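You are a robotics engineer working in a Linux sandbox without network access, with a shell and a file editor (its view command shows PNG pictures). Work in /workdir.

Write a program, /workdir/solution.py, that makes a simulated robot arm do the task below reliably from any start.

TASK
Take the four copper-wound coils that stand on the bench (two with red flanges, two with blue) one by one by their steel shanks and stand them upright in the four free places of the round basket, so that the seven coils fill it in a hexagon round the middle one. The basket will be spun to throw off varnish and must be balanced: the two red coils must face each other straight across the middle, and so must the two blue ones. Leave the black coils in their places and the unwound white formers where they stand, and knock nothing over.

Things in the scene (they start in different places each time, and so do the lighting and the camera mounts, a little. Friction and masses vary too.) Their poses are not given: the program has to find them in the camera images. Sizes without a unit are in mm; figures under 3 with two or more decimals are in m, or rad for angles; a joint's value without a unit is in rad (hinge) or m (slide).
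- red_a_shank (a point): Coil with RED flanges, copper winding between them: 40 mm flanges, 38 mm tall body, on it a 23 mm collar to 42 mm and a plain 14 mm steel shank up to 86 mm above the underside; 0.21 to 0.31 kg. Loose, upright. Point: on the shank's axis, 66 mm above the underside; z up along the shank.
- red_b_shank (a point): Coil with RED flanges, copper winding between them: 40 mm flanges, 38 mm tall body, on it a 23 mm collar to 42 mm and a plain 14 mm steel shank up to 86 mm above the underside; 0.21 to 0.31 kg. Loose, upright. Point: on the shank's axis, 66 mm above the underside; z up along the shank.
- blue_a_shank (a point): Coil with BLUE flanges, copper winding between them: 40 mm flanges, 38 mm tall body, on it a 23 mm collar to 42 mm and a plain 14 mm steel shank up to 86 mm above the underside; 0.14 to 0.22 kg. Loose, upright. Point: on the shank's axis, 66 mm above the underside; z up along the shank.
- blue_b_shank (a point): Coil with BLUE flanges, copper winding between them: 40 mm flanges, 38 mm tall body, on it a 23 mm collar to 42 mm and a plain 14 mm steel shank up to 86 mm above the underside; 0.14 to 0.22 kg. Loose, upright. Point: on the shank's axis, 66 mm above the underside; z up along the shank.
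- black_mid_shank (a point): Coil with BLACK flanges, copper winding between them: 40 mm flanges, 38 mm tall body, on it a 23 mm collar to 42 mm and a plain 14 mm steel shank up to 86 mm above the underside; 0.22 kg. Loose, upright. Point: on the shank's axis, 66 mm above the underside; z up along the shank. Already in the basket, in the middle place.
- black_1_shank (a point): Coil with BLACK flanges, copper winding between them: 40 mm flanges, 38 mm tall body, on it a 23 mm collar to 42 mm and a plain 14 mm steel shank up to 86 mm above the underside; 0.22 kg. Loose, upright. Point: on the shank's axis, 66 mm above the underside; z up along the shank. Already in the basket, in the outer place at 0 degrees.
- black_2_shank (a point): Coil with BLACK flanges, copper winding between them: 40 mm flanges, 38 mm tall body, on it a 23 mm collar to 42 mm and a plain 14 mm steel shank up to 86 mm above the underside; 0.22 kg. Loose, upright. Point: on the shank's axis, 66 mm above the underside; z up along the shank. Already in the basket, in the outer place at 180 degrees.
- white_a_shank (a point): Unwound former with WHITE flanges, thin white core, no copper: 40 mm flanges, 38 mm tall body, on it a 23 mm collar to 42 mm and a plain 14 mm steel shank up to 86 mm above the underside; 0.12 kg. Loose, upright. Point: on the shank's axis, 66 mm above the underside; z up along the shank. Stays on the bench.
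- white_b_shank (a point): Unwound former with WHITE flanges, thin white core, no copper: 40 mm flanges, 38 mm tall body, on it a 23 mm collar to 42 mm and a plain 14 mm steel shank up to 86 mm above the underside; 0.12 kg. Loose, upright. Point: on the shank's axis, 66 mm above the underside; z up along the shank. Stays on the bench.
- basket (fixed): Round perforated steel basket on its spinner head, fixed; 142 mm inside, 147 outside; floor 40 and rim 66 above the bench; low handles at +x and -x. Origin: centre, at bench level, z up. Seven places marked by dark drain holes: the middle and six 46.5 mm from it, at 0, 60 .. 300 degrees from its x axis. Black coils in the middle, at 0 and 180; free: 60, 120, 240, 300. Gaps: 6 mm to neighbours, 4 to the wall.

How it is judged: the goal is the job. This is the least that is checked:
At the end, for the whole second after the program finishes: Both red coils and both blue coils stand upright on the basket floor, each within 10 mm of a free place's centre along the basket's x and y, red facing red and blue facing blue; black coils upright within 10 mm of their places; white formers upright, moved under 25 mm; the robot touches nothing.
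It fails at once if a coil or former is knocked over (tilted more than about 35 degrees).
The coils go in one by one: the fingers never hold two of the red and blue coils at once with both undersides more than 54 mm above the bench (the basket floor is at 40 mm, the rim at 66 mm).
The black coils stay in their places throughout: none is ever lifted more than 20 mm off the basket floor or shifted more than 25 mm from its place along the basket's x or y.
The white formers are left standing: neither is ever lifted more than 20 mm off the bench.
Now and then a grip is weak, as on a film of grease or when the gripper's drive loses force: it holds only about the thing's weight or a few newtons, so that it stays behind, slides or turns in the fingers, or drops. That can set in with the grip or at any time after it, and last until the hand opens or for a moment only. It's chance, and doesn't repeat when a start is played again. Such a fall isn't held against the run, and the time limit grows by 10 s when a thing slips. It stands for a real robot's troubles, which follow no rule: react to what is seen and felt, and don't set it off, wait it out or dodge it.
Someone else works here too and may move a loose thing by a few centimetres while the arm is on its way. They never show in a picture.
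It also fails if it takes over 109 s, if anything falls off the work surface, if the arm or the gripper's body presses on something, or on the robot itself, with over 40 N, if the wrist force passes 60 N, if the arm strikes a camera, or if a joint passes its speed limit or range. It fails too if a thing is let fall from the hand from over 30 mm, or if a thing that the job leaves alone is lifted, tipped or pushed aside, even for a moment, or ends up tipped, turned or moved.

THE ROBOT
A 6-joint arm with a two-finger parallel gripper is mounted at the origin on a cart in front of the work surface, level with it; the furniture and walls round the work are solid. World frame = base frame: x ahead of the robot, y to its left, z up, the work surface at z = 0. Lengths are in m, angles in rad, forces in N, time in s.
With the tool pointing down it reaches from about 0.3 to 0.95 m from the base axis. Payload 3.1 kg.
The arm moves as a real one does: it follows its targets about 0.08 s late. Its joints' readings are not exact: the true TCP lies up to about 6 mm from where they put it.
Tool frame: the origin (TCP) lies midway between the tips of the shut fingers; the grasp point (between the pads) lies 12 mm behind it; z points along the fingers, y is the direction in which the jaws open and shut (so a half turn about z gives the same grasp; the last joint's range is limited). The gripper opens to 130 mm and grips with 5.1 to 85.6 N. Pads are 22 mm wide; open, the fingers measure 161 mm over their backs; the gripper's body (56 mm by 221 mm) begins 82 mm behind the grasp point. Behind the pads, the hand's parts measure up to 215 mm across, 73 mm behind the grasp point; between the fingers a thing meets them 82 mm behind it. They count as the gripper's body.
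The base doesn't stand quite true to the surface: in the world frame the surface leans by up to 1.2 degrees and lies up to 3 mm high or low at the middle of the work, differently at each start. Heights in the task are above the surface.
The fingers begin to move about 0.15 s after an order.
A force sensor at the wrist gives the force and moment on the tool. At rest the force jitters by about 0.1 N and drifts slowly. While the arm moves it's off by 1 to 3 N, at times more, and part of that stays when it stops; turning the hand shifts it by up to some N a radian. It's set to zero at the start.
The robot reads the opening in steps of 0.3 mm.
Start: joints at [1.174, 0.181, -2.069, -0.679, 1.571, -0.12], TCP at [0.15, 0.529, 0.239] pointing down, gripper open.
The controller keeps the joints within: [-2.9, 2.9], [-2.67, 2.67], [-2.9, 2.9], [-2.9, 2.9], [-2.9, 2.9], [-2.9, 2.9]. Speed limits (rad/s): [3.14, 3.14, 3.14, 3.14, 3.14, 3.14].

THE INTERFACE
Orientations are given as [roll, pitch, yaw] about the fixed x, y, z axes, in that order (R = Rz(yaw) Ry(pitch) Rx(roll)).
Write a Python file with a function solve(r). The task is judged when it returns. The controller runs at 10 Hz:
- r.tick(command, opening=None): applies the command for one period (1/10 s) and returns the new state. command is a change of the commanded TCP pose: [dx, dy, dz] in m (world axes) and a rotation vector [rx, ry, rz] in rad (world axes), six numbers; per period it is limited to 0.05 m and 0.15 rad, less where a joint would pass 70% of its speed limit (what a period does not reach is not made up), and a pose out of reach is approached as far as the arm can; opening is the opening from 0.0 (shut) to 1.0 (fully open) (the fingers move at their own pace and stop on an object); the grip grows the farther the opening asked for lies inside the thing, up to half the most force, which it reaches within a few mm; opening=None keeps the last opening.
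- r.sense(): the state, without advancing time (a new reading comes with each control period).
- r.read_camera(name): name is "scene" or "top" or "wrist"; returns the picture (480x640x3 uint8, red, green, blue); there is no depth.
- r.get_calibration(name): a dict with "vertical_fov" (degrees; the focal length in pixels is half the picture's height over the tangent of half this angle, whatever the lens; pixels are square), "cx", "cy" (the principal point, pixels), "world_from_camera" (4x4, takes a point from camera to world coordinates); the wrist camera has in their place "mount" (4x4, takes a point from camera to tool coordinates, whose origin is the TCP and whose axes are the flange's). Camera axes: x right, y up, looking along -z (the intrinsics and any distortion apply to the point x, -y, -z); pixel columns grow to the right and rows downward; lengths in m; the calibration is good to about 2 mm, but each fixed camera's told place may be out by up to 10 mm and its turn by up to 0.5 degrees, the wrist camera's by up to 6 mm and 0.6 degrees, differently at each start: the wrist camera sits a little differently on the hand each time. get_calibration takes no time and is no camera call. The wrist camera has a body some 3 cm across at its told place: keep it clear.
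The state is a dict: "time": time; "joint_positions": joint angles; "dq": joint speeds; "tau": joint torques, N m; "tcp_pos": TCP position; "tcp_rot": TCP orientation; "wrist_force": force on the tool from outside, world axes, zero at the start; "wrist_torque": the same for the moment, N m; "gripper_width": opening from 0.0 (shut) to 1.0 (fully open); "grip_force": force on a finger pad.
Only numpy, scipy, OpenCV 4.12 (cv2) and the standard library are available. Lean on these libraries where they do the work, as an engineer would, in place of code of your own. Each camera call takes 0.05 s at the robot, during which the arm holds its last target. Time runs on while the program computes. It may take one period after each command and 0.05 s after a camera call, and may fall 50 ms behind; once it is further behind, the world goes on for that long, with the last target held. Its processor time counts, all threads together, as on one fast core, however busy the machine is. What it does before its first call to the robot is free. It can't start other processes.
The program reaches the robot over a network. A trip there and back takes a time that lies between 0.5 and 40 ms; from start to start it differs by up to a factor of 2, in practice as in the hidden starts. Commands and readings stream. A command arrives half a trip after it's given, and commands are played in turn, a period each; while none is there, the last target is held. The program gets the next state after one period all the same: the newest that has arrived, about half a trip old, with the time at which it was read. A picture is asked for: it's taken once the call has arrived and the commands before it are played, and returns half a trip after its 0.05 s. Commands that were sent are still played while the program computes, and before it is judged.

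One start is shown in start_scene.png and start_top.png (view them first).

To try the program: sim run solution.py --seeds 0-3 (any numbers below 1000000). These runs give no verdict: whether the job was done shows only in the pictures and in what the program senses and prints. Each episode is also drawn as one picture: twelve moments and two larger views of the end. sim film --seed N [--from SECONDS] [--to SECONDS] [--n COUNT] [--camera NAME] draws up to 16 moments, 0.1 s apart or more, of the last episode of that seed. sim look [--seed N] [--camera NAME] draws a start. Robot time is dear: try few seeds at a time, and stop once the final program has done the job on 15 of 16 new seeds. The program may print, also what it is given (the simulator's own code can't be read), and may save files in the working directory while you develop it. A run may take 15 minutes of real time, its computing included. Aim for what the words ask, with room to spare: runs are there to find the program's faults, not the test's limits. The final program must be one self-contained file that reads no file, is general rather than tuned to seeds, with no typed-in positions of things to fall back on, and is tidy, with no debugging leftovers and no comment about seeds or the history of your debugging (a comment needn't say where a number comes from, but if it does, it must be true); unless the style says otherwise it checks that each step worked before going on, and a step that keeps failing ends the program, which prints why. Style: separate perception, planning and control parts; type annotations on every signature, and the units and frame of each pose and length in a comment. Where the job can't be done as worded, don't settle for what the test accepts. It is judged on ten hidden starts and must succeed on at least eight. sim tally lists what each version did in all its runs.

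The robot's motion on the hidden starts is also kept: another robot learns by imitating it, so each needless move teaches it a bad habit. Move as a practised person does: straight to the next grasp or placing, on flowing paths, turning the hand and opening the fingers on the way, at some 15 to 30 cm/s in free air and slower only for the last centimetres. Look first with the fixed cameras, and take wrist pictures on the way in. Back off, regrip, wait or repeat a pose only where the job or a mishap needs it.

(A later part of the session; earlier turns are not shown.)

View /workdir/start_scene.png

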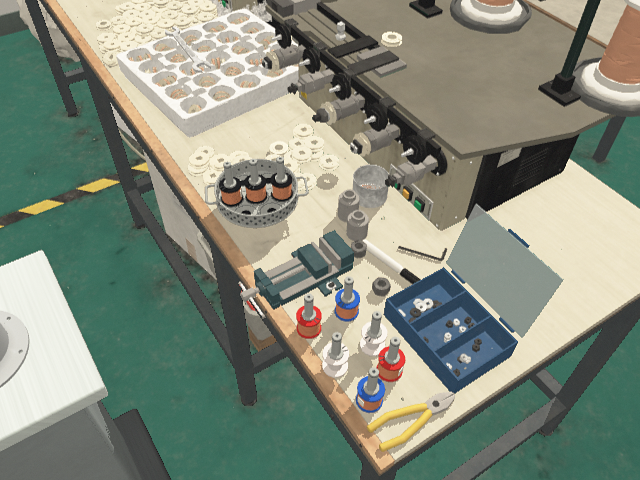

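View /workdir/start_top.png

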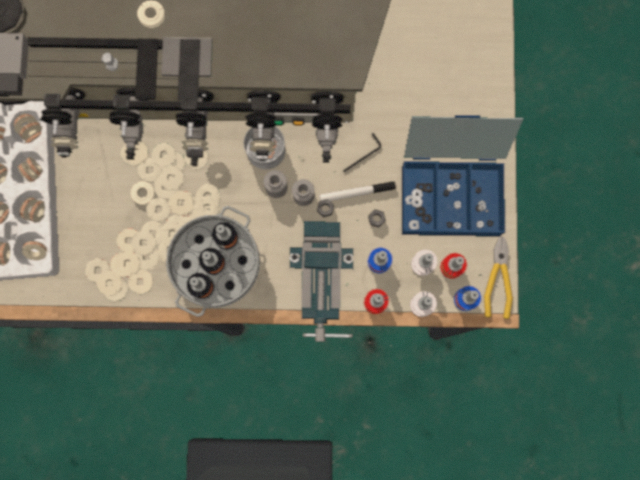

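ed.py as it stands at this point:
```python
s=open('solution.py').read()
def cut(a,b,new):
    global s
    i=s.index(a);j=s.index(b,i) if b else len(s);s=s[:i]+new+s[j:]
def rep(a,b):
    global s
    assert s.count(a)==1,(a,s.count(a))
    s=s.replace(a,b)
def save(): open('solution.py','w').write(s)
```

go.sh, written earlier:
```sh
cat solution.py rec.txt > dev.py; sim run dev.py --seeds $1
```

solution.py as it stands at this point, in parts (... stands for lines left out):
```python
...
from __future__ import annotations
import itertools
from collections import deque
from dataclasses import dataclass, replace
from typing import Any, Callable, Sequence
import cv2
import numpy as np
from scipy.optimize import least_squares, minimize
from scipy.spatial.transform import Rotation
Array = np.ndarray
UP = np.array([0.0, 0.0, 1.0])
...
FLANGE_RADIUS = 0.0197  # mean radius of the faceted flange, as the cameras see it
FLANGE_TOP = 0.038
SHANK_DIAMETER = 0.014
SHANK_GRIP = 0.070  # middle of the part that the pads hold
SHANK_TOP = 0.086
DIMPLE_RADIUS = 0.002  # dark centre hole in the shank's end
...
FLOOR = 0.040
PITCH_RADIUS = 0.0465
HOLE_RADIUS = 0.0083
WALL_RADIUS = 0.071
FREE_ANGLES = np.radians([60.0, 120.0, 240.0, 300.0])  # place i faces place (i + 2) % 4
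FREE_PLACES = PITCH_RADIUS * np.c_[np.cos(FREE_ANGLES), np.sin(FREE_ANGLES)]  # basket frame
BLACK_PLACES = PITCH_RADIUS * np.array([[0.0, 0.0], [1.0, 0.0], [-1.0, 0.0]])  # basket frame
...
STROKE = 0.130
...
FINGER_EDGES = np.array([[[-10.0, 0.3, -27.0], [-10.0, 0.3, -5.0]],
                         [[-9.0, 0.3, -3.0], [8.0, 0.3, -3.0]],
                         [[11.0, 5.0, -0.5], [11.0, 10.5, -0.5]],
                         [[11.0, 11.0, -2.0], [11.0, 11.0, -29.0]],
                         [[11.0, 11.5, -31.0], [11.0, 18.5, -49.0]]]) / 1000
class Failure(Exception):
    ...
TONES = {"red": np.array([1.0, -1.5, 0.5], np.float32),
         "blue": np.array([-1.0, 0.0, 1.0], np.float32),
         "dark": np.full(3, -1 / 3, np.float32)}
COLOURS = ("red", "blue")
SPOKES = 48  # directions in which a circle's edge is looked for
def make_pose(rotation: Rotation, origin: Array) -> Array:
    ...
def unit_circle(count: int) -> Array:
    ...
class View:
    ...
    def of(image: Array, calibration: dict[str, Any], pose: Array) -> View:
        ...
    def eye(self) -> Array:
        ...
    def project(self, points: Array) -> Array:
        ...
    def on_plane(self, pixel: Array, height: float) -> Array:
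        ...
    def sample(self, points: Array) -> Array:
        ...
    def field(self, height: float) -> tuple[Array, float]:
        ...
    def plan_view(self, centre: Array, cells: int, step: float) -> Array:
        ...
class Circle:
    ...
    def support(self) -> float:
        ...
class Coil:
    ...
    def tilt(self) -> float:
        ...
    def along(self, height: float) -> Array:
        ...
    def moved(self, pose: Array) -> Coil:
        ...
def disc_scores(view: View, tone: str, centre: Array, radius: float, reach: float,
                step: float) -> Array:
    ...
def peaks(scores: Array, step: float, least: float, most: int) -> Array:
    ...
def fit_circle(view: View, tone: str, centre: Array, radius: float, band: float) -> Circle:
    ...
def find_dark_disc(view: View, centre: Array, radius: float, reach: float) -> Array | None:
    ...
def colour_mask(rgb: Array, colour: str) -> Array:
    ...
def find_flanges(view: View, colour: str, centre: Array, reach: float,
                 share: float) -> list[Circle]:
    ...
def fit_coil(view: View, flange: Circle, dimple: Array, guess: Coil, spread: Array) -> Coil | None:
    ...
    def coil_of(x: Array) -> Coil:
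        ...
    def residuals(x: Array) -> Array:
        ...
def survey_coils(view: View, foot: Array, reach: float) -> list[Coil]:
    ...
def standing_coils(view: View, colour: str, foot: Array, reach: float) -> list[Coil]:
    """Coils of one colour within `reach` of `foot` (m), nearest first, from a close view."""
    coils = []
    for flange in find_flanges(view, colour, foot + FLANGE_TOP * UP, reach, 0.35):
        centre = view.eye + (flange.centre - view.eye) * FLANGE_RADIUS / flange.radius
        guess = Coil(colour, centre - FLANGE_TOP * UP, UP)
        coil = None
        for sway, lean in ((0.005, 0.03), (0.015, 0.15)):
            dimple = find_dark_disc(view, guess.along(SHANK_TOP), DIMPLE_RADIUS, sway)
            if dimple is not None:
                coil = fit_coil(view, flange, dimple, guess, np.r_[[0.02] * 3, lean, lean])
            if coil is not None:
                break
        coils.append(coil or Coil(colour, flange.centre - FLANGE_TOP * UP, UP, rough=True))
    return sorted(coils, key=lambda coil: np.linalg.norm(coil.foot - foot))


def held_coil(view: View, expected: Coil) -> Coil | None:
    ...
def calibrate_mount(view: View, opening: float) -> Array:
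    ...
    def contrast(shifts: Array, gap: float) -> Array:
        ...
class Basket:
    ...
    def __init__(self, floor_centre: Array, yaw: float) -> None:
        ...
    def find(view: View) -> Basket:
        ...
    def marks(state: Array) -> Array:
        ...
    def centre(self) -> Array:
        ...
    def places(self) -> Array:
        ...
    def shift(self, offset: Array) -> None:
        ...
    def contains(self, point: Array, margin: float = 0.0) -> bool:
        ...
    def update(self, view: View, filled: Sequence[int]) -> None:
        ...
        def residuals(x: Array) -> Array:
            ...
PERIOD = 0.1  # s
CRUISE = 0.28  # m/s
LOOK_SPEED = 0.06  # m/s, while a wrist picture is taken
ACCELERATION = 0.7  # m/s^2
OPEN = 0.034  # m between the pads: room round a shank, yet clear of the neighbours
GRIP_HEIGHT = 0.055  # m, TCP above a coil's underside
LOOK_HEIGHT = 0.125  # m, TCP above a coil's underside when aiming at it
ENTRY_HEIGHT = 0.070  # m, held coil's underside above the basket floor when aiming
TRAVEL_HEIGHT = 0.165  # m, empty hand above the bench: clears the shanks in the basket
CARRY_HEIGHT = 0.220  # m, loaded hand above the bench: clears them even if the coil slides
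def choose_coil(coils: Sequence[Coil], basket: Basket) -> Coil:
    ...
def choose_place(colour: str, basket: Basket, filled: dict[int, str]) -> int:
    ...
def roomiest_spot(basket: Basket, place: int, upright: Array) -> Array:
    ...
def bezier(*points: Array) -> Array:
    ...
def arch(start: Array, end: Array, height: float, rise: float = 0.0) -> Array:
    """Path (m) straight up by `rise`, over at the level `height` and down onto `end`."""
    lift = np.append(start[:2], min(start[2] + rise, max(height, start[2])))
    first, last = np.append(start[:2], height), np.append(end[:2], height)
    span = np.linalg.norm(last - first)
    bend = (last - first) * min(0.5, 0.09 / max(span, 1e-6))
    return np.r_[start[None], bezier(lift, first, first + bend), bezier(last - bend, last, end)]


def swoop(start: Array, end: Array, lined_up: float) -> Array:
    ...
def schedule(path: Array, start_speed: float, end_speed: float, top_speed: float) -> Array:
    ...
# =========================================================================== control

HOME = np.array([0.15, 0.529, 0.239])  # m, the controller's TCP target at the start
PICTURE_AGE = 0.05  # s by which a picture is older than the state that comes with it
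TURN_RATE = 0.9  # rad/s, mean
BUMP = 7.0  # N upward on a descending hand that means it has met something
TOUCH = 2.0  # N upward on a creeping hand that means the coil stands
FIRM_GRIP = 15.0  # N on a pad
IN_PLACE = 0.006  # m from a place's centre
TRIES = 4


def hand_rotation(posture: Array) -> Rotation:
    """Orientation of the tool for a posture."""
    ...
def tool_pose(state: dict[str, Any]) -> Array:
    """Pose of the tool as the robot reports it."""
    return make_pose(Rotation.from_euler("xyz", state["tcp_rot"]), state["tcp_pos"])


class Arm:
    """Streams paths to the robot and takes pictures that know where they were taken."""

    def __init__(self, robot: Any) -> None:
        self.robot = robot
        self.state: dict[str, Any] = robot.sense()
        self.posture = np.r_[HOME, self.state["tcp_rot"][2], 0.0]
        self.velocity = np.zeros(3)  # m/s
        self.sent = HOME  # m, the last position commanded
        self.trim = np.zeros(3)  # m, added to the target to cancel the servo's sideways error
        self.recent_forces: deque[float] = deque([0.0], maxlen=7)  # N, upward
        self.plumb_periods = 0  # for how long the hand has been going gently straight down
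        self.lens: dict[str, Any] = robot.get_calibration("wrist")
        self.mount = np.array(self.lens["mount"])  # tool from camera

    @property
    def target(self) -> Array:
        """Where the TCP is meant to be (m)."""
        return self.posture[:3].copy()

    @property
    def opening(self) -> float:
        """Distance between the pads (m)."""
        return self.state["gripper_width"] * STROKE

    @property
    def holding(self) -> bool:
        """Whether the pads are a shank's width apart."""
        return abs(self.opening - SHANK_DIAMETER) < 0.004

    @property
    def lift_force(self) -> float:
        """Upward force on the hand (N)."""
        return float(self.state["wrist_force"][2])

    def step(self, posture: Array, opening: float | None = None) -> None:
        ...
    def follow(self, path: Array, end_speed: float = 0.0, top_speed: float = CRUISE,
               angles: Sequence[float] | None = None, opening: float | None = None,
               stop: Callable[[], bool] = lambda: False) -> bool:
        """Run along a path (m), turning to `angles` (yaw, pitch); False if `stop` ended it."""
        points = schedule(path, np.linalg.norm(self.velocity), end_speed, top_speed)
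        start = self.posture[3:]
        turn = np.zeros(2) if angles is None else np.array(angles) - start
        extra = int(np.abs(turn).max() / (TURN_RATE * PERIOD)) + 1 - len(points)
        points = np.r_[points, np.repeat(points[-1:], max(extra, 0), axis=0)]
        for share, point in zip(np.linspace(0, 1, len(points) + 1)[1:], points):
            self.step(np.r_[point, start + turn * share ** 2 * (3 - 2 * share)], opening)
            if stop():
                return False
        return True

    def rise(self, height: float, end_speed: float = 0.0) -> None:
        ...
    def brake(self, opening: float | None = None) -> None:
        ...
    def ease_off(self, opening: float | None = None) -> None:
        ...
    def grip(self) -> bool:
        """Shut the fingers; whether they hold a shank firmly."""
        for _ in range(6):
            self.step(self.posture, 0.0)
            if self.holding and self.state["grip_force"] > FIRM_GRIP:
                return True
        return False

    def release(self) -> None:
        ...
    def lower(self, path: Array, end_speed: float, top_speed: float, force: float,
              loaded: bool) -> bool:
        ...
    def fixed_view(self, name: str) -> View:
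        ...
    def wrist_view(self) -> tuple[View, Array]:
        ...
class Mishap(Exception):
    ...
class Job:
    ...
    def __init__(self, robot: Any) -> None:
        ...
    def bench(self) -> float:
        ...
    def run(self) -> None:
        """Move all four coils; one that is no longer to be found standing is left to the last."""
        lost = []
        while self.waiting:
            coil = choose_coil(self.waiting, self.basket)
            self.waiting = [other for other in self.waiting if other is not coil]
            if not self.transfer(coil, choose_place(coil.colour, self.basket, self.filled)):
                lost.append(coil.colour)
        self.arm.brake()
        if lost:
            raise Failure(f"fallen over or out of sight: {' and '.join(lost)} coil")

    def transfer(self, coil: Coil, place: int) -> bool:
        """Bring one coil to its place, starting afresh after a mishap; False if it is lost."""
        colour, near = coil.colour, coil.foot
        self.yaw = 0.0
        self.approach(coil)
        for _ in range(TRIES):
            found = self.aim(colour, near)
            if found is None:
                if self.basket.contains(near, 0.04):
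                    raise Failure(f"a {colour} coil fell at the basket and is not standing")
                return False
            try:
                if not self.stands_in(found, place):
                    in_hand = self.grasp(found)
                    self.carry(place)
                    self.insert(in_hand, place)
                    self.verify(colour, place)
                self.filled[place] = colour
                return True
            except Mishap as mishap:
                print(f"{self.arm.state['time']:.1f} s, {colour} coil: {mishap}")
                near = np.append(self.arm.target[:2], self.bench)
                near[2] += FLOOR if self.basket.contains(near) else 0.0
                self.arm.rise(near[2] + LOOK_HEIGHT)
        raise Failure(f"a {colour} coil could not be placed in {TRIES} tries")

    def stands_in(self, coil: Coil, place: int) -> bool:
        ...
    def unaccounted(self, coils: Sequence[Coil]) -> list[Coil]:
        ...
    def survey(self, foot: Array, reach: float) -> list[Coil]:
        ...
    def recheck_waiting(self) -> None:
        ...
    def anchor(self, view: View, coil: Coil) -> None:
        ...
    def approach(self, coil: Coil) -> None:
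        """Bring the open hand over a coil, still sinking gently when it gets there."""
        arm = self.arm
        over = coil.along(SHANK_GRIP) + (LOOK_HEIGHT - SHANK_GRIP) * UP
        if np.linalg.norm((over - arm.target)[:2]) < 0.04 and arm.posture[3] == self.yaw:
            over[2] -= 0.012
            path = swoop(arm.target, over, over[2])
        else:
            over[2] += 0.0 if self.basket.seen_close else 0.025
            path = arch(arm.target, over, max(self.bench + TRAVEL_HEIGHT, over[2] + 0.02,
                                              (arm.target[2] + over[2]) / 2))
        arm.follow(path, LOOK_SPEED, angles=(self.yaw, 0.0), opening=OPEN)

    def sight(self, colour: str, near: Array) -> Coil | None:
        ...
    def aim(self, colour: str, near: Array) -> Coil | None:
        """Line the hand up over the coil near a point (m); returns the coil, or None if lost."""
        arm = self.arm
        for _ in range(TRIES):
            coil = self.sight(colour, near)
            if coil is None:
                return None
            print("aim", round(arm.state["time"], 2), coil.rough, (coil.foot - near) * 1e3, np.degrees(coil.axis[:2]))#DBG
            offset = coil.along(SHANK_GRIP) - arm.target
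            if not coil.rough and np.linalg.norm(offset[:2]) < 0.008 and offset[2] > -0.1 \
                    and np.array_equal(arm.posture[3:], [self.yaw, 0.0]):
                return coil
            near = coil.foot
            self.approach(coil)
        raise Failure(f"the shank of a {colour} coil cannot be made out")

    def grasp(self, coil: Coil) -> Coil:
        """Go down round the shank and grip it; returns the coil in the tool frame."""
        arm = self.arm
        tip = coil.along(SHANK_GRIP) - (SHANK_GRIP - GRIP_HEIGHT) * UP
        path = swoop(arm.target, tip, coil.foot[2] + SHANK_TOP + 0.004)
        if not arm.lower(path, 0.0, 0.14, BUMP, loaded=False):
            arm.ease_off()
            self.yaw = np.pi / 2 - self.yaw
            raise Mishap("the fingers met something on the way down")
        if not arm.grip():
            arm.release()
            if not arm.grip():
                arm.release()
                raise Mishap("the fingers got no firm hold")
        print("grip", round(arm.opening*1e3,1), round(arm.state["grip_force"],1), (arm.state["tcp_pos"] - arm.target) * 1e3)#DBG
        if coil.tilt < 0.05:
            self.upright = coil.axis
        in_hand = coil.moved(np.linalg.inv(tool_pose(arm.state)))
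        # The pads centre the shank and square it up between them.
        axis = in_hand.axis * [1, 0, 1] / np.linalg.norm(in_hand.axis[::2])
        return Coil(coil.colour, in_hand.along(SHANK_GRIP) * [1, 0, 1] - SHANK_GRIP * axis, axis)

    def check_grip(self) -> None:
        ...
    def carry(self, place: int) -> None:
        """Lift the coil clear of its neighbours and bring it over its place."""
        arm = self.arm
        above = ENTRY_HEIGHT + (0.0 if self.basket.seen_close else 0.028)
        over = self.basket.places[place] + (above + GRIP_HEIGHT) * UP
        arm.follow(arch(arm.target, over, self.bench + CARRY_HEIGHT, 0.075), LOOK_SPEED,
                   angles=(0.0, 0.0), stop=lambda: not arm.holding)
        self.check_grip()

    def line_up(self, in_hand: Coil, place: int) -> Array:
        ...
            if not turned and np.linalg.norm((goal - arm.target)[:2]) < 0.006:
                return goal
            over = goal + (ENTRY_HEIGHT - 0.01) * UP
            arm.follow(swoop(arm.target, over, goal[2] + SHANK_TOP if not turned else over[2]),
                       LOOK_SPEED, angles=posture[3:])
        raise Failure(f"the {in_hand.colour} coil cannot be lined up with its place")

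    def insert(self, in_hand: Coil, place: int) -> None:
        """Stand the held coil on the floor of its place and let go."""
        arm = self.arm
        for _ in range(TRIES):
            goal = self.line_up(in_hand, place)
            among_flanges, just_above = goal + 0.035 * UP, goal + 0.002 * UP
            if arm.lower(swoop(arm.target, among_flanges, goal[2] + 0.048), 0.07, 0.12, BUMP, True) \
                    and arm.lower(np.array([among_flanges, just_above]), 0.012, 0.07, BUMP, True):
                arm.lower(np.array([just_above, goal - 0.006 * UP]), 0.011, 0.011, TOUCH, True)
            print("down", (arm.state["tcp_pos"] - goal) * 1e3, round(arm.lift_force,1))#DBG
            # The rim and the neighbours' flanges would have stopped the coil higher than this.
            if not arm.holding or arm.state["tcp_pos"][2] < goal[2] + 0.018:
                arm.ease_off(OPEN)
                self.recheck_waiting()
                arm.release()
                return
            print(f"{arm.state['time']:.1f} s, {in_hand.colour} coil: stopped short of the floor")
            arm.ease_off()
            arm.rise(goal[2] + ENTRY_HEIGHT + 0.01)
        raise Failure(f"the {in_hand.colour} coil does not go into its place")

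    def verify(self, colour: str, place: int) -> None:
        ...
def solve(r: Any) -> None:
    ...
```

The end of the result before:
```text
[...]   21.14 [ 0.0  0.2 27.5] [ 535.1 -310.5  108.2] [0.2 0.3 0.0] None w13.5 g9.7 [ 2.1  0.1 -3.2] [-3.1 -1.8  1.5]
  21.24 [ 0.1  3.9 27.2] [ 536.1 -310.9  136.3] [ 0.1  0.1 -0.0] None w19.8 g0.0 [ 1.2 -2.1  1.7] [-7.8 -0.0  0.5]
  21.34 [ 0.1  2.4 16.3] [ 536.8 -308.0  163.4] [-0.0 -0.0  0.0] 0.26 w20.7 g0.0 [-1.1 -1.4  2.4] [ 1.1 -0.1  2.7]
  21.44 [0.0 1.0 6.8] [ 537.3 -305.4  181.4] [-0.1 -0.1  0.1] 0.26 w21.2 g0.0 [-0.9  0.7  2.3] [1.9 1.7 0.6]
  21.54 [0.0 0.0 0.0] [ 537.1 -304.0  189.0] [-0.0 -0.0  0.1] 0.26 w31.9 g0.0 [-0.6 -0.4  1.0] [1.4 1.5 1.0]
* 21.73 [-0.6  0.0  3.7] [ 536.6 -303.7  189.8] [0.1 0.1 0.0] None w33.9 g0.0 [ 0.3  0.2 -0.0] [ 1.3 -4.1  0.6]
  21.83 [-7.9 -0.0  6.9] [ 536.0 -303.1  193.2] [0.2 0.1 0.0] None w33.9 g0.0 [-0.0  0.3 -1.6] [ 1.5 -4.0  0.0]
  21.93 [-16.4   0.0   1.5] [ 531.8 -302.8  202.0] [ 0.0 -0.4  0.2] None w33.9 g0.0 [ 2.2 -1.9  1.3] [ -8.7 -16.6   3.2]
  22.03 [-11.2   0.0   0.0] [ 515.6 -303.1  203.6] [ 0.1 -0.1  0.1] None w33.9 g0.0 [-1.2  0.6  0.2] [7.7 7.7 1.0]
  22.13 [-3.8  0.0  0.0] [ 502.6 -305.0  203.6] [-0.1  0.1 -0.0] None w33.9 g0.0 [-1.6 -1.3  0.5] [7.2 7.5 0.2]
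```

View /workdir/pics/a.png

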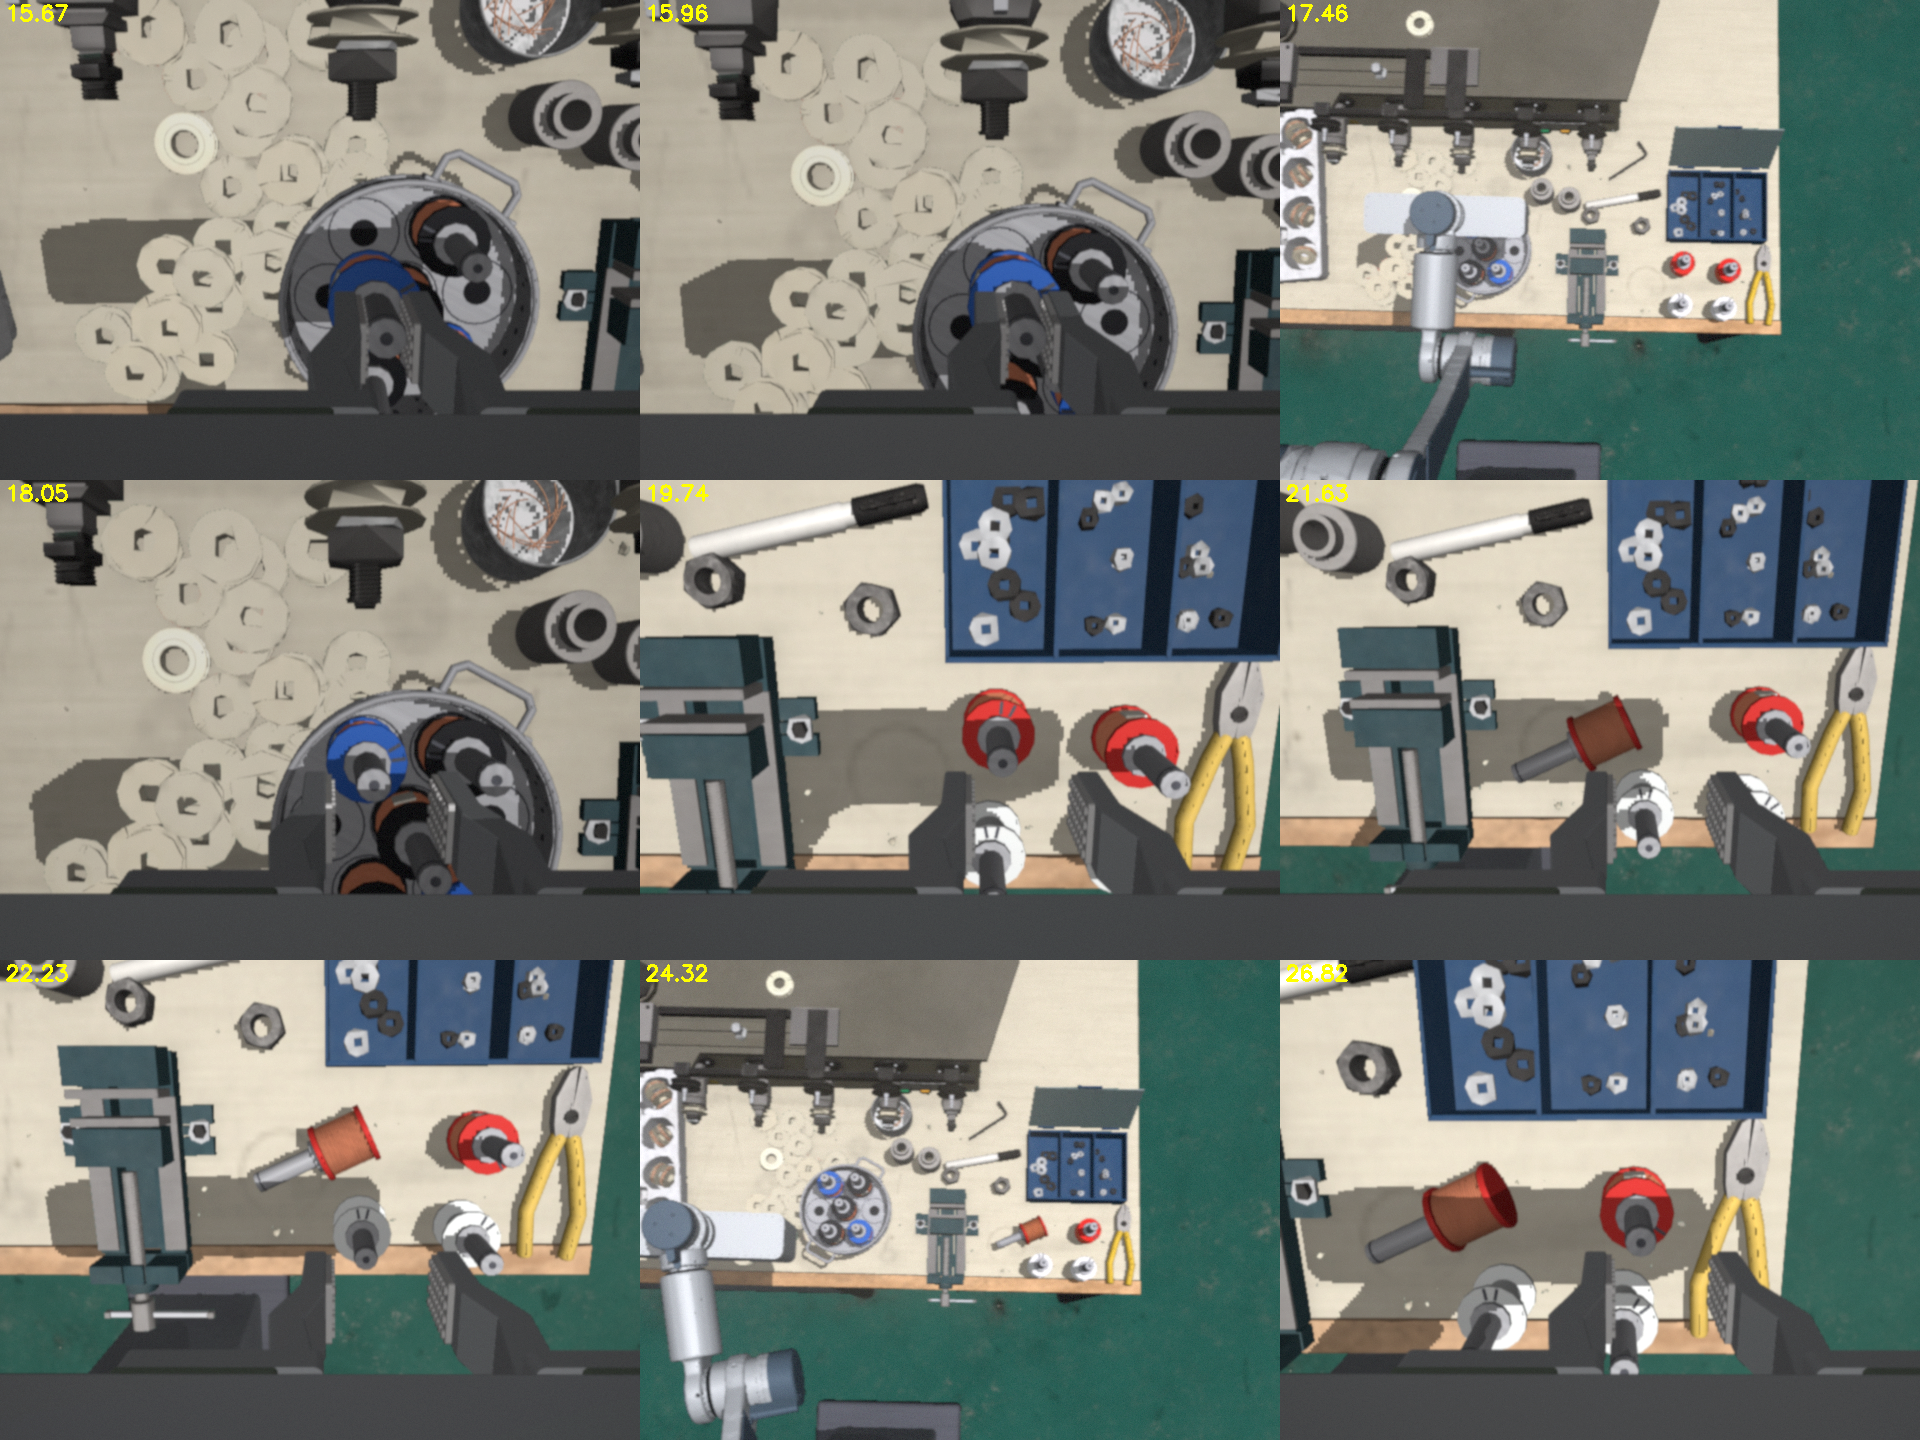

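```bash
cd /workdir; python3 - <<'E'
from ed import *
rep('''    first, last = np.append(start[:2], height), np.append(end[:2], height)
''','''    first, last = np.append(start[:2], max(height, start[2])), np.append(end[:2], height)
''')
rep('''min(start[2] + rise, max(height, start[2])))
    first, last = np.append(start[:2], max(height, start[2])), np.append(end[:2], height)
''','''min(start[2] + rise, max(height, start[2])))
    first, last = np.append(start[:2], max(height, start[2])), np.append(end[:2], height)
''')
rep('''    @property
    def lift_force''','''    @property
    def firm(self) -> bool:
        """Whether the pads hold a shank with a good force."""
        return self.holding and self.state["grip_force"] > FIRM_GRIP

    @property
    def lift_force''')
rep('if self.holding and self.state["grip_force"] > FIRM_GRIP:','if self.firm:')
rep("FIRM_GRIP = 15.0","FIRM_GRIP = 14.0")
rep('''        coils.append(coil or Coil(colour, flange.centre - FLANGE_TOP * UP, UP, rough=True))''','''        # The range from a flange's size is only good if most of its outline shows.
        level = centre if flange.support > 0.6 else flange.centre
        coils.append(coil or Coil(colour, level - FLANGE_TOP * UP, UP, rough=True))''')
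rep("one that is no longer to be found standing is left to the last.","if one has fallen over on the bench, go on with the others.")
rep('''        for _ in range(TRIES):
            coil = self.sight''','''        for attempt in range(TRIES):
            coil = self.sight''')
rep('''            if not coil.rough and np.linalg.norm(offset[:2]) < 0.008 and offset[2] > -0.1 \\
                    and np.array_equal(arm.posture[3:], [self.yaw, 0.0]):
''','''            over_it = np.linalg.norm(offset[:2]) < 0.008 and -0.1 < offset[2] < -0.03
            square = np.allclose(arm.posture[3:], [self.yaw, 0.0])
            if over_it and square and (not coil.rough or attempt > 1):
''')
rep('''raise Failure(f"the shank of a {colour} coil cannot be made out")''','''raise Failure(f"the hand cannot be lined up over a {colour} coil")''')
rep("< 0.04 and arm.posture[3] == self.yaw:","< 0.04:")
rep("if coil.tilt < 0.05:","if not coil.rough and coil.tilt < 0.05:")
cut("        arm.follow(arch(arm.target, over, self.bench + CARRY_HEIGHT","    def insert",'''        start = arm.target

        def weak_at_lift_off() -> bool:
            """Whether the grip has gone weak while the coil can still be put straight back."""
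            return not arm.firm and np.linalg.norm((arm.target - start)[:2]) < 0.006

        if not arm.follow(arch(start, over, self.bench + CARRY_HEIGHT, 0.075), LOOK_SPEED,
                          angles=(0.0, 0.0), stop=lambda: not arm.holding or weak_at_lift_off()):
            self.check_grip()
            arm.brake()
            arm.lower(swoop(arm.target, start, start[2] + 0.045), 0.0, 0.08, BUMP, loaded=True)
            arm.ease_off(OPEN)
            arm.release()
            raise Mishap("the grip went weak, so it was put back")

    def line_up(self, in_hand: Coil, place: int) -> Array:
        """Hold the coil upright over its place; returns the TCP (m) at which it will stand there."""
        arm = self.arm
        for attempt in range(TRIES):
            view, tool = arm.wrist_view()
            self.check_grip()
            old=self.basket.state.copy()#DBG
            self.basket.update(view, list(self.filled))
            seen = held_coil(view, in_hand.moved(tool))
            if not self.basket.seen_close or (seen is None and attempt == 0):
                print("entry blind", seen)#DBG
                arm.rise(arm.target[2] + 0.012)
                continue
            held = in_hand if seen is None else seen.moved(np.linalg.inv(tool))
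            print("entry", round(arm.state["time"], 2), seen is not None, (self.basket.state-old)[:3]*1e3, (held.foot - in_hand.foot) * 1e3, np.degrees(held.axis[:2]), (self.basket.places[place]-held.moved(tool).foot) * 1e3, (roomiest_spot(self.basket, place, self.upright)-self.basket.places[place])*1e3)#DBG
            lean = hand_rotation(arm.posture).apply(held.axis)[0] - self.upright[0]
            turned = abs(lean) > 0.05
            posture = arm.posture - [0, 0, 0, 0, lean if turned else 0.0]
            goal = roomiest_spot(self.basket, place, self.upright) \\
                - hand_rotation(posture).apply(held.foot)
            if not turned and np.linalg.norm((goal - arm.target)[:2]) < 0.006:
                return goal
            over = goal + (ENTRY_HEIGHT - 0.01) * UP
            arm.follow(swoop(arm.target, over, goal[2] + SHANK_TOP), LOOK_SPEED, angles=posture[3:])
        raise Failure(f"the {in_hand.colour} coil cannot be lined up with its place")

''')
rep('''        extra = int(np.abs(turn).max() / (TURN_RATE * PERIOD)) + 1 - len(points)
        points = np.r_[points, np.repeat(points[-1:], max(extra, 0), axis=0)]
''','''        periods = max(int(np.abs(turn).max() / (TURN_RATE * PERIOD)) + 1, len(points))
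        if periods > len(points):
            even = np.linspace(0, len(points), periods + 1)[1:]
            points = np.column_stack([np.interp(even, np.arange(len(points) + 1), axis)
                                      for axis in np.r_[path[:1], points].T])
''')
save()
t=open('inj.txt').read()
t=t.replace("s.k=0; s.f=FAULTS","s.k=0; s.pitch=0; s.f=FAULTS").replace("    return _tick(s,c,o)","""    st=_tick(s,c,o)
    if s.shut and s.f and s.f[0]=='weak' and s.k>=s.f[1]: st=dict(st,grip_force=4.)
    return st""")
open('inj.txt','w').write(t)
E
(cat solution.py rec.txt inj.txt; echo "FAULTS={1:('weak',4),2:('regrip',.014,0),3:('regrip',.004,.17),4:('weak',0),5:('regrip',.010,-.14),6:'basket'}") > dev.py; sim run dev.py --seeds 22; sh go.sh 30-37 | grep -v "^seed.*drawn"
```

```text
seed 22: ran (38.21 s, 0.17 s of it while the program computed)
  peaks (forces smoothed over 0.04 s; joint_speed as a share of its limit): {'wrist_N': 7.81, 'joint_speed': 0.44}
  printed:
    aim 3.89 False [ 4.9 -1.2 -0.1] [-0.6  0.5]
    grip 13.2 43.0 [ 0.4 -0.6  0.2]
    7.1 s, blue coil: the grip went weak, so it was put back
    aim 7.78 False [ 0.5 -0.  -1. ] [-0.6  0.5]
    grip 13.2 43.0 [ 0.3 -0.7  0.1]
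    entry 11.86 True [0.2 0.3 0.2] [ 1.3  0.2 13.3] [-1.6 -0.3] [ -3.5  -0.2 -93. ] [ 0.2  0.5 -0.7]
    down [ 0.7  0.5 -2.1] 5.0
    placed [(False, array([ 1.4,  0.2, -0.3]), array([-0.5,  0.4]))]
    aim 15.3 False [-1.1 -0.6 -0.1] [-0.5  0.5]
    grip 13.2 43.0 [ 0.5 -0.6  0.2]
    entry 19.18 True [-1.4 -1.1 -0.2] [12.8 -0.3 -0.8] [-11.4  -0.2] [-15.4  -2.4 -79.8] [ 0.5 -0.2  0.3]
    entry 19.56 True [ 0.3  0.9 -0.2] [13.1 -0.3 -0.6] [-11.7  -0.1] [ -3.6   2.2 -64.5] [ 0.5 -0.2  0.3]
    down [-0.1  0.1 -0.6] 2.5
    placed [(False, array([ 1.8, -0.4,  0.3]), array([-0.5,  0.3]))]
    aim 22.6 False [-0.4 -0.7  0.6] [-0.6  0.5]
    grip 13.2 42.9 [ 0.3  0.3 -0.8]
    entry 27.57 True [ 0.2 -1.4  0.2] [-9.2 -0.1 10.5] [ 7.  -0.1] [  9.6  -2.7 -67.2] [0.  0.  0.6]
    entry 27.86 True [-0.3  0.2 -0.1] [-9.4  0.  10.8] [ 7.1 -0.1] [  2.5  -0.3 -60. ] [0.  0.  0.6]
    down [ 0.6  0.6 -2.5] 1.9
    placed [(False, array([ 1.4, -0.3, -1.5]), array([-0.6,  0.6]))]
    aim 31.51 False [-0.2  0.4  0.6] [-0.7  0.6]
    grip 13.2 43.0 [ 0.5 -0.5 -0. ]
    entry 34.99 True [1.8 0.2 0.3] [-0.2 -0.1 -0.3] [-1. -0.] [  2.4  -2.9 -77.2] [ 0.2  0.5 -0.3]
    down [0.1 1.5 6.7] -1.4
    placed [(False, array([-1.3, -0.5, -1.5]), array([-0.5,  0.6]))]
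    d/r_25959659.pkl
seed 22 drawn, picture: /workdir/pics/film_22_22.png
1 run
seed 30: ran (31.48 s, 0.13 s of it while the program computed)
  peaks (forces smoothed over 0.04 s; joint_speed as a share of its limit): {'wrist_N': 10.77, 'joint_speed': 0.32}
  printed:
    aim 3.77 False [12.6  0.9  0.7] [-1.7  0.4]
    aim 4.16 False [ 0.2 -0.7 -0.3] [-2.1  0.5]
    grip 13.2 43.0 [ 0.2 -0.8  0.1]
    entry 6.85 True [ 3.   3.4 -1.8] [ 0.2 -0.9 -0.2] [-2.8  0.6] [   1.1    2.2 -105.7] [ 0.4  0.4 -1.3]
    down [1.  1.4 0.5] 9.5
    placed [(False, array([2. , 1.7, 0.8]), array([-1.9,  0.3]))]
    aim 10.71 False [-4.1 -4.3 -0.6] [-2.2  0.4]
    grip 13.2 43.0 [ 0.5 -0.6  0.2]
    entry 13.59 True [-0.8 -0.4  0. ] [-0.  -1.  -0.8] [-3.1  0.9] [ -2.3  -3.1 -77.6] [ 0.7 -0.7 -0.3]
    down [ 0.3  0.2 -2.8] 1.8
    placed [(False, array([ 2.4, -1.4,  0.7]), array([-2. ,  0.4]))]
    aim 17.05 False [-2.6 -4.   0.6] [-2.2  0.6]
    grip 13.2 43.0 [ 0.5 -0.4  0.1]
    entry 20.23 True [ 1.4 -0.3 -0.5] [-0.4 -0.4 -0.7] [-2.7  0.4] [  0.3  -2.2 -78.3] [0.2 0.5 0.3]
    down [ 0.1  1.  -2.7] 2.3
    placed [(False, array([2. , 1.2, 0.8]), array([-1.9,  0.4]))]
    aim 24.29 False [-5.1 -3.1  0.4] [-2.2  0.4]
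    aim 24.48 False [-1.5  0.5 -0.5] [-2.1  0.1]
    grip 13.2 42.9 [ 0.7 -0.1  0. ]
    entry 27.67 True [-0.8 -0.1 -0.4] [ 1.3 -0.4 -0.4] [-3.2  0.4] [ -3.3   0.1 -77.2] [0.2 0.5 1.1]
    down [ 1.   0.7 -3.1] 5.4
    placed [(False, array([1.8, 0.7, 1.7]), array([-2.1,  0.3]))]
    d/r_26083820.pkl
seed 31: ran (31.0 s, 0.18 s of it while the program computed)
  peaks (forces smoothed over 0.04 s; joint_speed as a share of its limit): {'wrist_N': 8.0, 'joint_speed': 0.27}; upsets: ['red_a was moved 18 mm at 3.7 s']
  printed:
    aim 3.94 False [-7.6 -9.5 10. ] [-1.8  0.1]
    aim 4.33 False [ 0.4 -0.1  0.1] [-1.8  0.1]
    grip 13.5 18.7 [ 0.9  0.8 -0.3]
    entry 6.72 True [ -9.2 -11.4  12. ] [-0.1  1.1  0. ] [-1.8  0.2] [-10.2  -6.8 -93.1] [ 0.7 -0.7 -0.6]
    entry 7.22 True [ 0.1  1.1 -0.2] [ 0.   1.3 -0.1] [-1.9  0.1] [ -0.8   2.7 -65.6] [ 0.7 -0.7 -0.6]
    down [ 0.   0.3 -0.3] 5.8
    placed [(False, array([ 1.8, -1.4, -0.7]), array([-1.8,  0.1]))]
    aim 10.41 False [ 1.8  0.7 -2.9] [-1.7  0.2]
    grip 13.5 20.4 [0.8 0.  0.2]
    entry 13.6 True [ 0.7 -0.4  0.8] [0.6 1.  0.1] [-2.1  0.2] [ -0.6   1.1 -76.2] [ 0.   0.  -0.8]
    down [ 0.6 -0.1  0.3] 5.5
    placed [(False, array([ 1.3, -1.6,  0. ]), array([-2. ,  0.1]))]
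    aim 17.29 False [ 0.3  0.9 -2.8] [-1.6  0.2]
    grip 13.5 17.0 [1.4 0.9 0.1]
    entry 20.58 True [-0.2 -0.9  0.1] [ 0.2  1.2 -0.1] [-1.6  0.1] [ -0.4   2.1 -77.5] [ 0.  -0.5  0.5]
    down [ 0.   0.4 -0.3] 1.8
    placed [(False, array([ 1.4, -1.4,  0.5]), array([-1.7,  0.2]))]
    aim 24.38 False [ 0.4  1.8 -5.1] [-1.6  0.2]
    grip 13.5 17.6 [1.  0.3 0.1]
    entry 27.47 True [-1.8  0.6 -1.8] [ 0.6  1.  -0.1] [-2.   0.3] [ -3.1   2.1 -79.3] [ 0.2 -0.5  0.8]
    down [ 1.2 -0.1  0. ] 6.2
    placed [(False, array([ 1.7, -1.5,  1.4]), array([-1.8,  0.2]))]
    d/r_26056178.pkl
seed 32: ran (32.52 s, 0.17 s of it while the program computed)
  peaks (forces smoothed over 0.04 s; joint_speed as a share of its limit): {'wrist_N': 9.17, 'joint_speed': 0.26}
  printed:
    aim 3.8 False [  1.1 -22.4   0.4] [-1.5 -0.3]
    aim 4.17 False [-10.5   6.1  -3.9] [ 11.2 -10.7]
    aim 4.36 False [11.3 -6.   5.4] [-1.5 -0.2]
    grip 12.9 42.8 [ 0.8 -0.1 -0.1]
    entry 6.94 True [0.1 0.6 1.6] [-0.2 -0.5 -0.7] [-2.4  1. ] [  -1.1    1.3 -103.2] [ 0.   0.5 -0.9]
    down [ 1.1 -0.  -0.8] 7.4
    placed [(False, array([0.5, 0.1, 0.7]), array([-1.4, -0. ]))]
    aim 10.58 False [-0.6 -1.1 -1.6] [-1.5 -0. ]
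    grip 12.9 42.8 [1.  0.4 0.1]
    entry 13.77 True [ 0.4  0.4 -0.4] [ 0.3 -0.1 -0.7] [-2.5  0.6] [ -0.2   1.7 -77.4] [0.9 0.4 0.8]
    down [ 0.5  1.4 -3.6] 3.1
    placed [(False, array([1.7, 2.2, 1.7]), array([-1.5, -0.1]))]
    aim 17.91 False [-2.5 -0.8 -4.7] [-1.3 -0.1]
    grip 12.9 42.8 [1.1 0.3 0.1]
    entry 21.38 True [ 0.4  0.7 -0.2] [ 0.4 -0.1 -0.8] [-2.3  0.7] [  0.1   1.8 -77.8] [ 0.7  0.7 -0.2]
    down [ 0.1  1.4 -3.9] 0.6
    placed [(False, array([1.8, 2.3, 0.8]), array([-1.2, -0.2]))]
    aim 25.52 False [-2.  -1.1 -2.8] [-1.5  0. ]
    grip 12.9 42.8 [1.2 0.4 0.1]
    entry 28.71 True [-0.3 -0.2 -0.4] [-0.3 -0.3 -0.4] [-1.9  0.8] [  0.2   0.9 -77.2] [0.2 0.5 0.4]
    down [ 0.7  0.8 -3.5] 2.7
    placed [(False, array([2. , 0.8, 0.8]), array([-1.3, -0.2]))]
    d/r_26123553.pkl
seed 33: ran (31.6 s, 0.17 s of it while the program computed)
  peaks (forces smoothed over 0.04 s; joint_speed as a share of its limit): {'wrist_N': 8.46, 'joint_speed': 0.27}; upsets: ['red_a was moved 18 mm at 3.5 s']
  printed:
    aim 3.8 False [ 2.3 -5.  -0. ] [-0.   0.3]
    grip 13.2 43.0 [ 0.5 -0.5  0.1]
    entry 6.58 True [-7.6 -1.4  0.5] [ 0.5 -0.3 -0.2] [-0.7  0.7] [  -7.6   -1.8 -104.2] [0.  0.  0.1]
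    entry 6.97 True [-0.2  0.2  0.1] [ 0.5 -0.2 -0.2] [-0.7  0.7] [ -0.1   0.6 -67.2] [0.  0.  0.1]
    down [ 1.   0.3 -2. ] 6.0
    placed [(False, array([ 1.5, -0.3,  0.6]), array([-0.1,  0.4]))]
    aim 10.43 False [-1.2 -0.8 -0.8] [-0.2  0.4]
    grip 13.2 43.0 [0.7 0.  0. ]
    entry 13.71 True [ 0.6  0.2 -0. ] [-0.5  0.2 -1.6] [-0.   0.2] [  2.1  -1.2 -78.7] [-0.2 -0.5 -0.4]
    down [ 0.9 -0.1 -0.9] 3.6
    placed [(False, array([ 1.6, -0.6, -1.2]), array([-0.1,  0.2]))]
    aim 17.66 False [-2.5 -0.8 -1.3] [-0.2  0.4]
    grip 13.2 43.0 [ 0.7 -0.1  0. ]
    entry 20.85 True [-0.3 -0.7 -0.2] [-0.4 -0.1 -2.1] [0.  0.5] [  0.8  -2.5 -78.8] [ 0.5 -0.2  0.4]
    down [ 0.2  0.3 -1.7] 1.6
    placed [(False, array([ 1.9, -0.4, -0.6]), array([-0. ,  0.3]))]
    aim 24.5 False [-2.4  0.5  0.4] [-0.   0.3]
    grip 13.2 43.0 [ 0.6 -0.1  0. ]
    entry 27.98 True [0. 0. 0.] [ 0.4 -0.1 -0.3] [-0.7  0.6] [  0.8  -1.8 -77.5] [ 0.   0.  -0.2]
    down [ 0.1  0.6 -1.7] 0.2
    placed [(False, array([ 0.4,  0.2, -0.5]), array([0.1, 0.2]))]
    d/r_26124003.pkl
seed 34: ran (31.71 s, 0.17 s of it while the program computed)
  peaks (forces smoothed over 0.04 s; joint_speed as a share of its limit): {'wrist_N': 11.2, 'joint_speed': 0.29}
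  printed:
    aim 3.83 False [5.9 4.4 0.2] [-0.3  0.3]
    grip 13.5 17.1 [ 0.4 -0.7  0.2]
    entry 7.03 True [2.8 1.2 1.7] [ 1.3 -0.4  0.2] [-0.8  0.1] [   1.2    1.7 -102.4] [ 0.   0.  -0.3]
    down [ 1.3 -0.8 -0.5] 8.6
    placed [(False, array([ 1.3, -2.3,  0.1]), array([-0.6,  0.2]))]
    aim 11.02 False [-2.2 -1.7 -2.4] [-0.6  0.2]
    grip 13.5 17.2 [0.7 0.1 0. ]
    entry 14.01 True [-0.9 -1.4 -0.1] [-0.  -0.5 -0.1] [-0.9  0.1] [ -0.8  -2.  -78. ] [0.2 0.5 0.5]
    down [ 1.  -0.9 -1.8] 5.7
    placed [(False, array([ 1.1, -1.4, -1.4]), array([-0.6,  0.1]))]
    aim 17.69 False [-2.7 -0.9 -3.4] [-0.5  0.3]
    grip 13.5 17.3 [ 0.6 -0.3  0.2]
    entry 20.69 True [-0.5  0.3 -0.4] [ 0.3 -0.7 -0.2] [-0.7  0.3] [ -0.1  -0.8 -76.8] [ 0.7 -0.7  0.1]
    down [ 0.9 -0.9 -2. ] 4.5
    placed [(False, array([ 2.1, -3.1, -1. ]), array([-0.5,  0.3]))]
    aim 24.47 False [-2.7 -1.4 -2.1] [-0.4  0.3]
    grip 13.5 16.4 [ 0.5 -0.3  0.1]
    entry 28.07 True [ 1.4 -0.2  0.2] [ 0.3 -0.2 -0.1] [-0.7 -0.1] [  2.   -1.7 -76.2] [-0.4  0.4 -0.1]
    down [ 1.1 -0.6 -0.5] 6.0
    placed [(False, array([ 1.1, -0.6,  0. ]), array([-0.5,  0.1]))]
    d/r_26134346.pkl
seed 35: ran (30.4 s, 0.14 s of it while the program computed)
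  peaks (forces smoothed over 0.04 s; joint_speed as a share of its limit): {'wrist_N': 6.92, 'joint_speed': 0.32}; upsets: ['red_a was moved 22 mm at 3.2 s']
  printed:
    aim 3.78 False [ 3.1 -2.7  1. ] [-0.4 -0.7]
    grip 13.2 43.0 [0.6 0.1 0.1]
    entry 6.77 True [ 1.8 -2.1  4.1] [ 1.2 -1.  -0.1] [-1.3  0.6] [   0.9   -0.2 -100.2] [0. 0. 0.]
    down [ 0.7 -0.5 -1.2] 3.8
    placed [(False, array([ 0.8, -0.4,  0.8]), array([-0.4, -1. ]))]
    aim 10.42 False [-2.9  1.6 -4.3] [-0.6 -0.7]
    grip 13.2 43.0 [0.8 0.  0.1]
    entry 13.4 True [ 0.4 -0.8  0.1] [ 0.6 -0.4 -0.1] [-1.2  0.3] [  0.5   0.1 -77. ] [ 0.2 -0.5  0.6]
    down [ 1.  -0.5 -2.1] 4.4
    placed [(False, array([ 1.7, -0.3,  0. ]), array([-0.5, -0.9]))]
    aim 17.26 False [-3.9  2.9 -2.9] [-0.5 -0.7]
    grip 13.2 43.0 [ 0.7 -0.2  0.2]
    entry 20.34 True [0. 0. 0.] [ 0.7 -0.9  0.2] [-1.   0.5] [  0.   -0.7 -76.5] [0.5 0.  0.1]
    down [ 0.1 -0.3 -0.5] 1.1
    placed [(False, array([2. , 1.1, 0. ]), array([-0.5, -1. ]))]
    aim 23.8 False [-4.5  2.1 -4. ] [-0.4 -0.7]
    grip 13.2 43.0 [0.8 0.1 0.1]
    entry 26.78 True [-0.6  0.5  0.2] [ 0.8 -0.9 -0.1] [-1.   0.6] [ -0.6   0.4 -77.2] [ 0.4 -0.9 -0.6]
    down [ 0.5 -0.6 -1.2] 2.1
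    placed [(False, array([ 1.4, -1.5,  0.2]), array([-0.3, -0.7]))]
    d/r_26144704.pkl
seed 36: ran (31.2 s, 0.16 s of it while the program computed)
  peaks (forces smoothed over 0.04 s; joint_speed as a share of its limit): {'wrist_N': 5.8, 'joint_speed': 0.27}
  printed:
    aim 3.89 False [7.4 0.  3.1] [-0.3  0.1]
    grip 13.2 43.0 [ 0.2 -0.5  0. ]
    entry 6.68 True [9.4 1.1 4. ] [ 0.  -0.3 -0.3] [-0.8  0.3] [   8.5   -0.2 -100.2] [ 0.   0.5 -0.1]
    entry 7.07 True [-0.2 -0.1  0.4] [ 0.  -0.2 -0.3] [-0.8  0.2] [ -0.9  -1.3 -67.5] [ 0.   0.5 -0.1]
    down [ 0.4  0.5 -1.4] 2.1
    placed [(False, array([ 1.6,  0.6, -0.7]), array([-0.4,  0.2]))]
    aim 10.32 False [-2.  -0.5  0.8] [-0.5  0.1]
    grip 13.2 43.0 [ 0.3 -0.6  0.1]
    entry 13.5 True [1.4 0.  0.2] [ 0.  -0.3 -0. ] [-0.7  0.2] [  1.8  -2.1 -76.7] [ 0.7  0.7 -0.2]
    down [-0.1  0.2 -0.6] 0.7
    placed [(False, array([2.1, 0.6, 0.4]), array([-0.4, -0. ]))]
    aim 17.26 False [-3.5 -1.7  0.4] [-0.6  0.2]
    grip 13.2 43.0 [ 0.7 -0.2  0.1]
    entry 20.34 True [-0.9 -1.2 -0. ] [-0.5 -0.3 -0.1] [-0.7  0.2] [ -0.5  -3.3 -77.7] [-0.4 -0.4  0.3]
    down [ 0.6  0.2 -1.3] 2.6
    placed [(False, array([ 1.5, -0.5, -1.1]), array([-0.6,  0. ]))]
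    aim 23.99 False [-3.7  0.2 -0.2] [-0.2  0.1]
    grip 13.2 43.0 [ 0.6 -0.2  0.1]
    entry 27.48 True [0. 0. 0.] [ 0.1 -0.1 -0.4] [-0.7  0.1] [  1.2  -1.7 -77.2] [ 0.5 -0.2  0. ]
    down [ 0.8 -0.2 -2.1] 2.6
    placed [(False, array([ 2.3, -0.4, -0.7]), array([-0.4,  0.1]))]
    d/r_26178072.pkl
seed 37: ran (31.34 s, 0.12 s of it while the program computed)
  peaks (forces smoothed over 0.04 s; joint_speed as a share of its limit): {'wrist_N': 7.12, 'joint_speed': 0.31}
  printed:
    aim 3.64 False [-4.  -8.6  1.1] [-0.8  1.4]
    aim 4.02 False [0.2 0.  1.3] [-0.9  1.5]
    grip 13.2 42.8 [ 0.2 -0.9  0.1]
    entry 6.79 True [ 2.9  1.2 -3.4] [ 0.2  0.2 -0. ] [-1.4 -0.3] [   2.5    1.  -107.5] [ 0.  -0.5 -1.4]
    down [ 0.6  1.4 -1.3] 4.2
    placed [(False, array([ 1. , -0.3, -2.3]), array([-0.9,  1.2]))]
    aim 10.72 False [-3.8 -1.4  2.5] [-1.   1.5]
    grip 13.2 42.8 [ 0.4 -0.6  0.2]
    entry 13.71 True [-0.8 -1.1 -0.8] [ 0.   0.2 -0.3] [-1.5 -0.1] [ -1.   -3.2 -76.7] [ 0.4 -0.4  1. ]
    down [ 0.3  0.3 -2.8] 2.0
    placed [(False, array([ 1.9, -1.4,  0.8]), array([-0.7,  1.4]))]
    aim 17.24 False [-3.2 -0.6  4.7] [-1.   1.5]
    grip 13.2 42.7 [ 0.7 -0.3  0.1]
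    entry 20.52 True [ 1.2 -0.5  0. ] [ 0.1  0.7 -0.2] [-1.3 -0.6] [  1.4  -1.5 -77.1] [ 0.4 -0.4 -0.9]
    down [ 0.6  0.9 -1.2] 2.8
    placed [(False, array([ 2. , -0.5, -0.6]), array([-0.9,  1.3]))]
    aim 24.47 False [-4.4 -0.6  6.2] [-1.   1.5]
    grip 13.2 42.8 [ 0.7 -0.3  0.1]
    entry 27.64 True [-0.6 -0.8 -0.2] [-0.1 -0.1 -0.2] [-1.6 -0.1] [ -0.7  -2.6 -77.6] [-0.2 -0.5  1.4]
    down [ 1.   0.6 -2.1] 5.4
    placed [(False, array([ 1.1, -0.9, -0. ]), array([-1. ,  1.3]))]
    d/r_26170099.pkl
8 run
```

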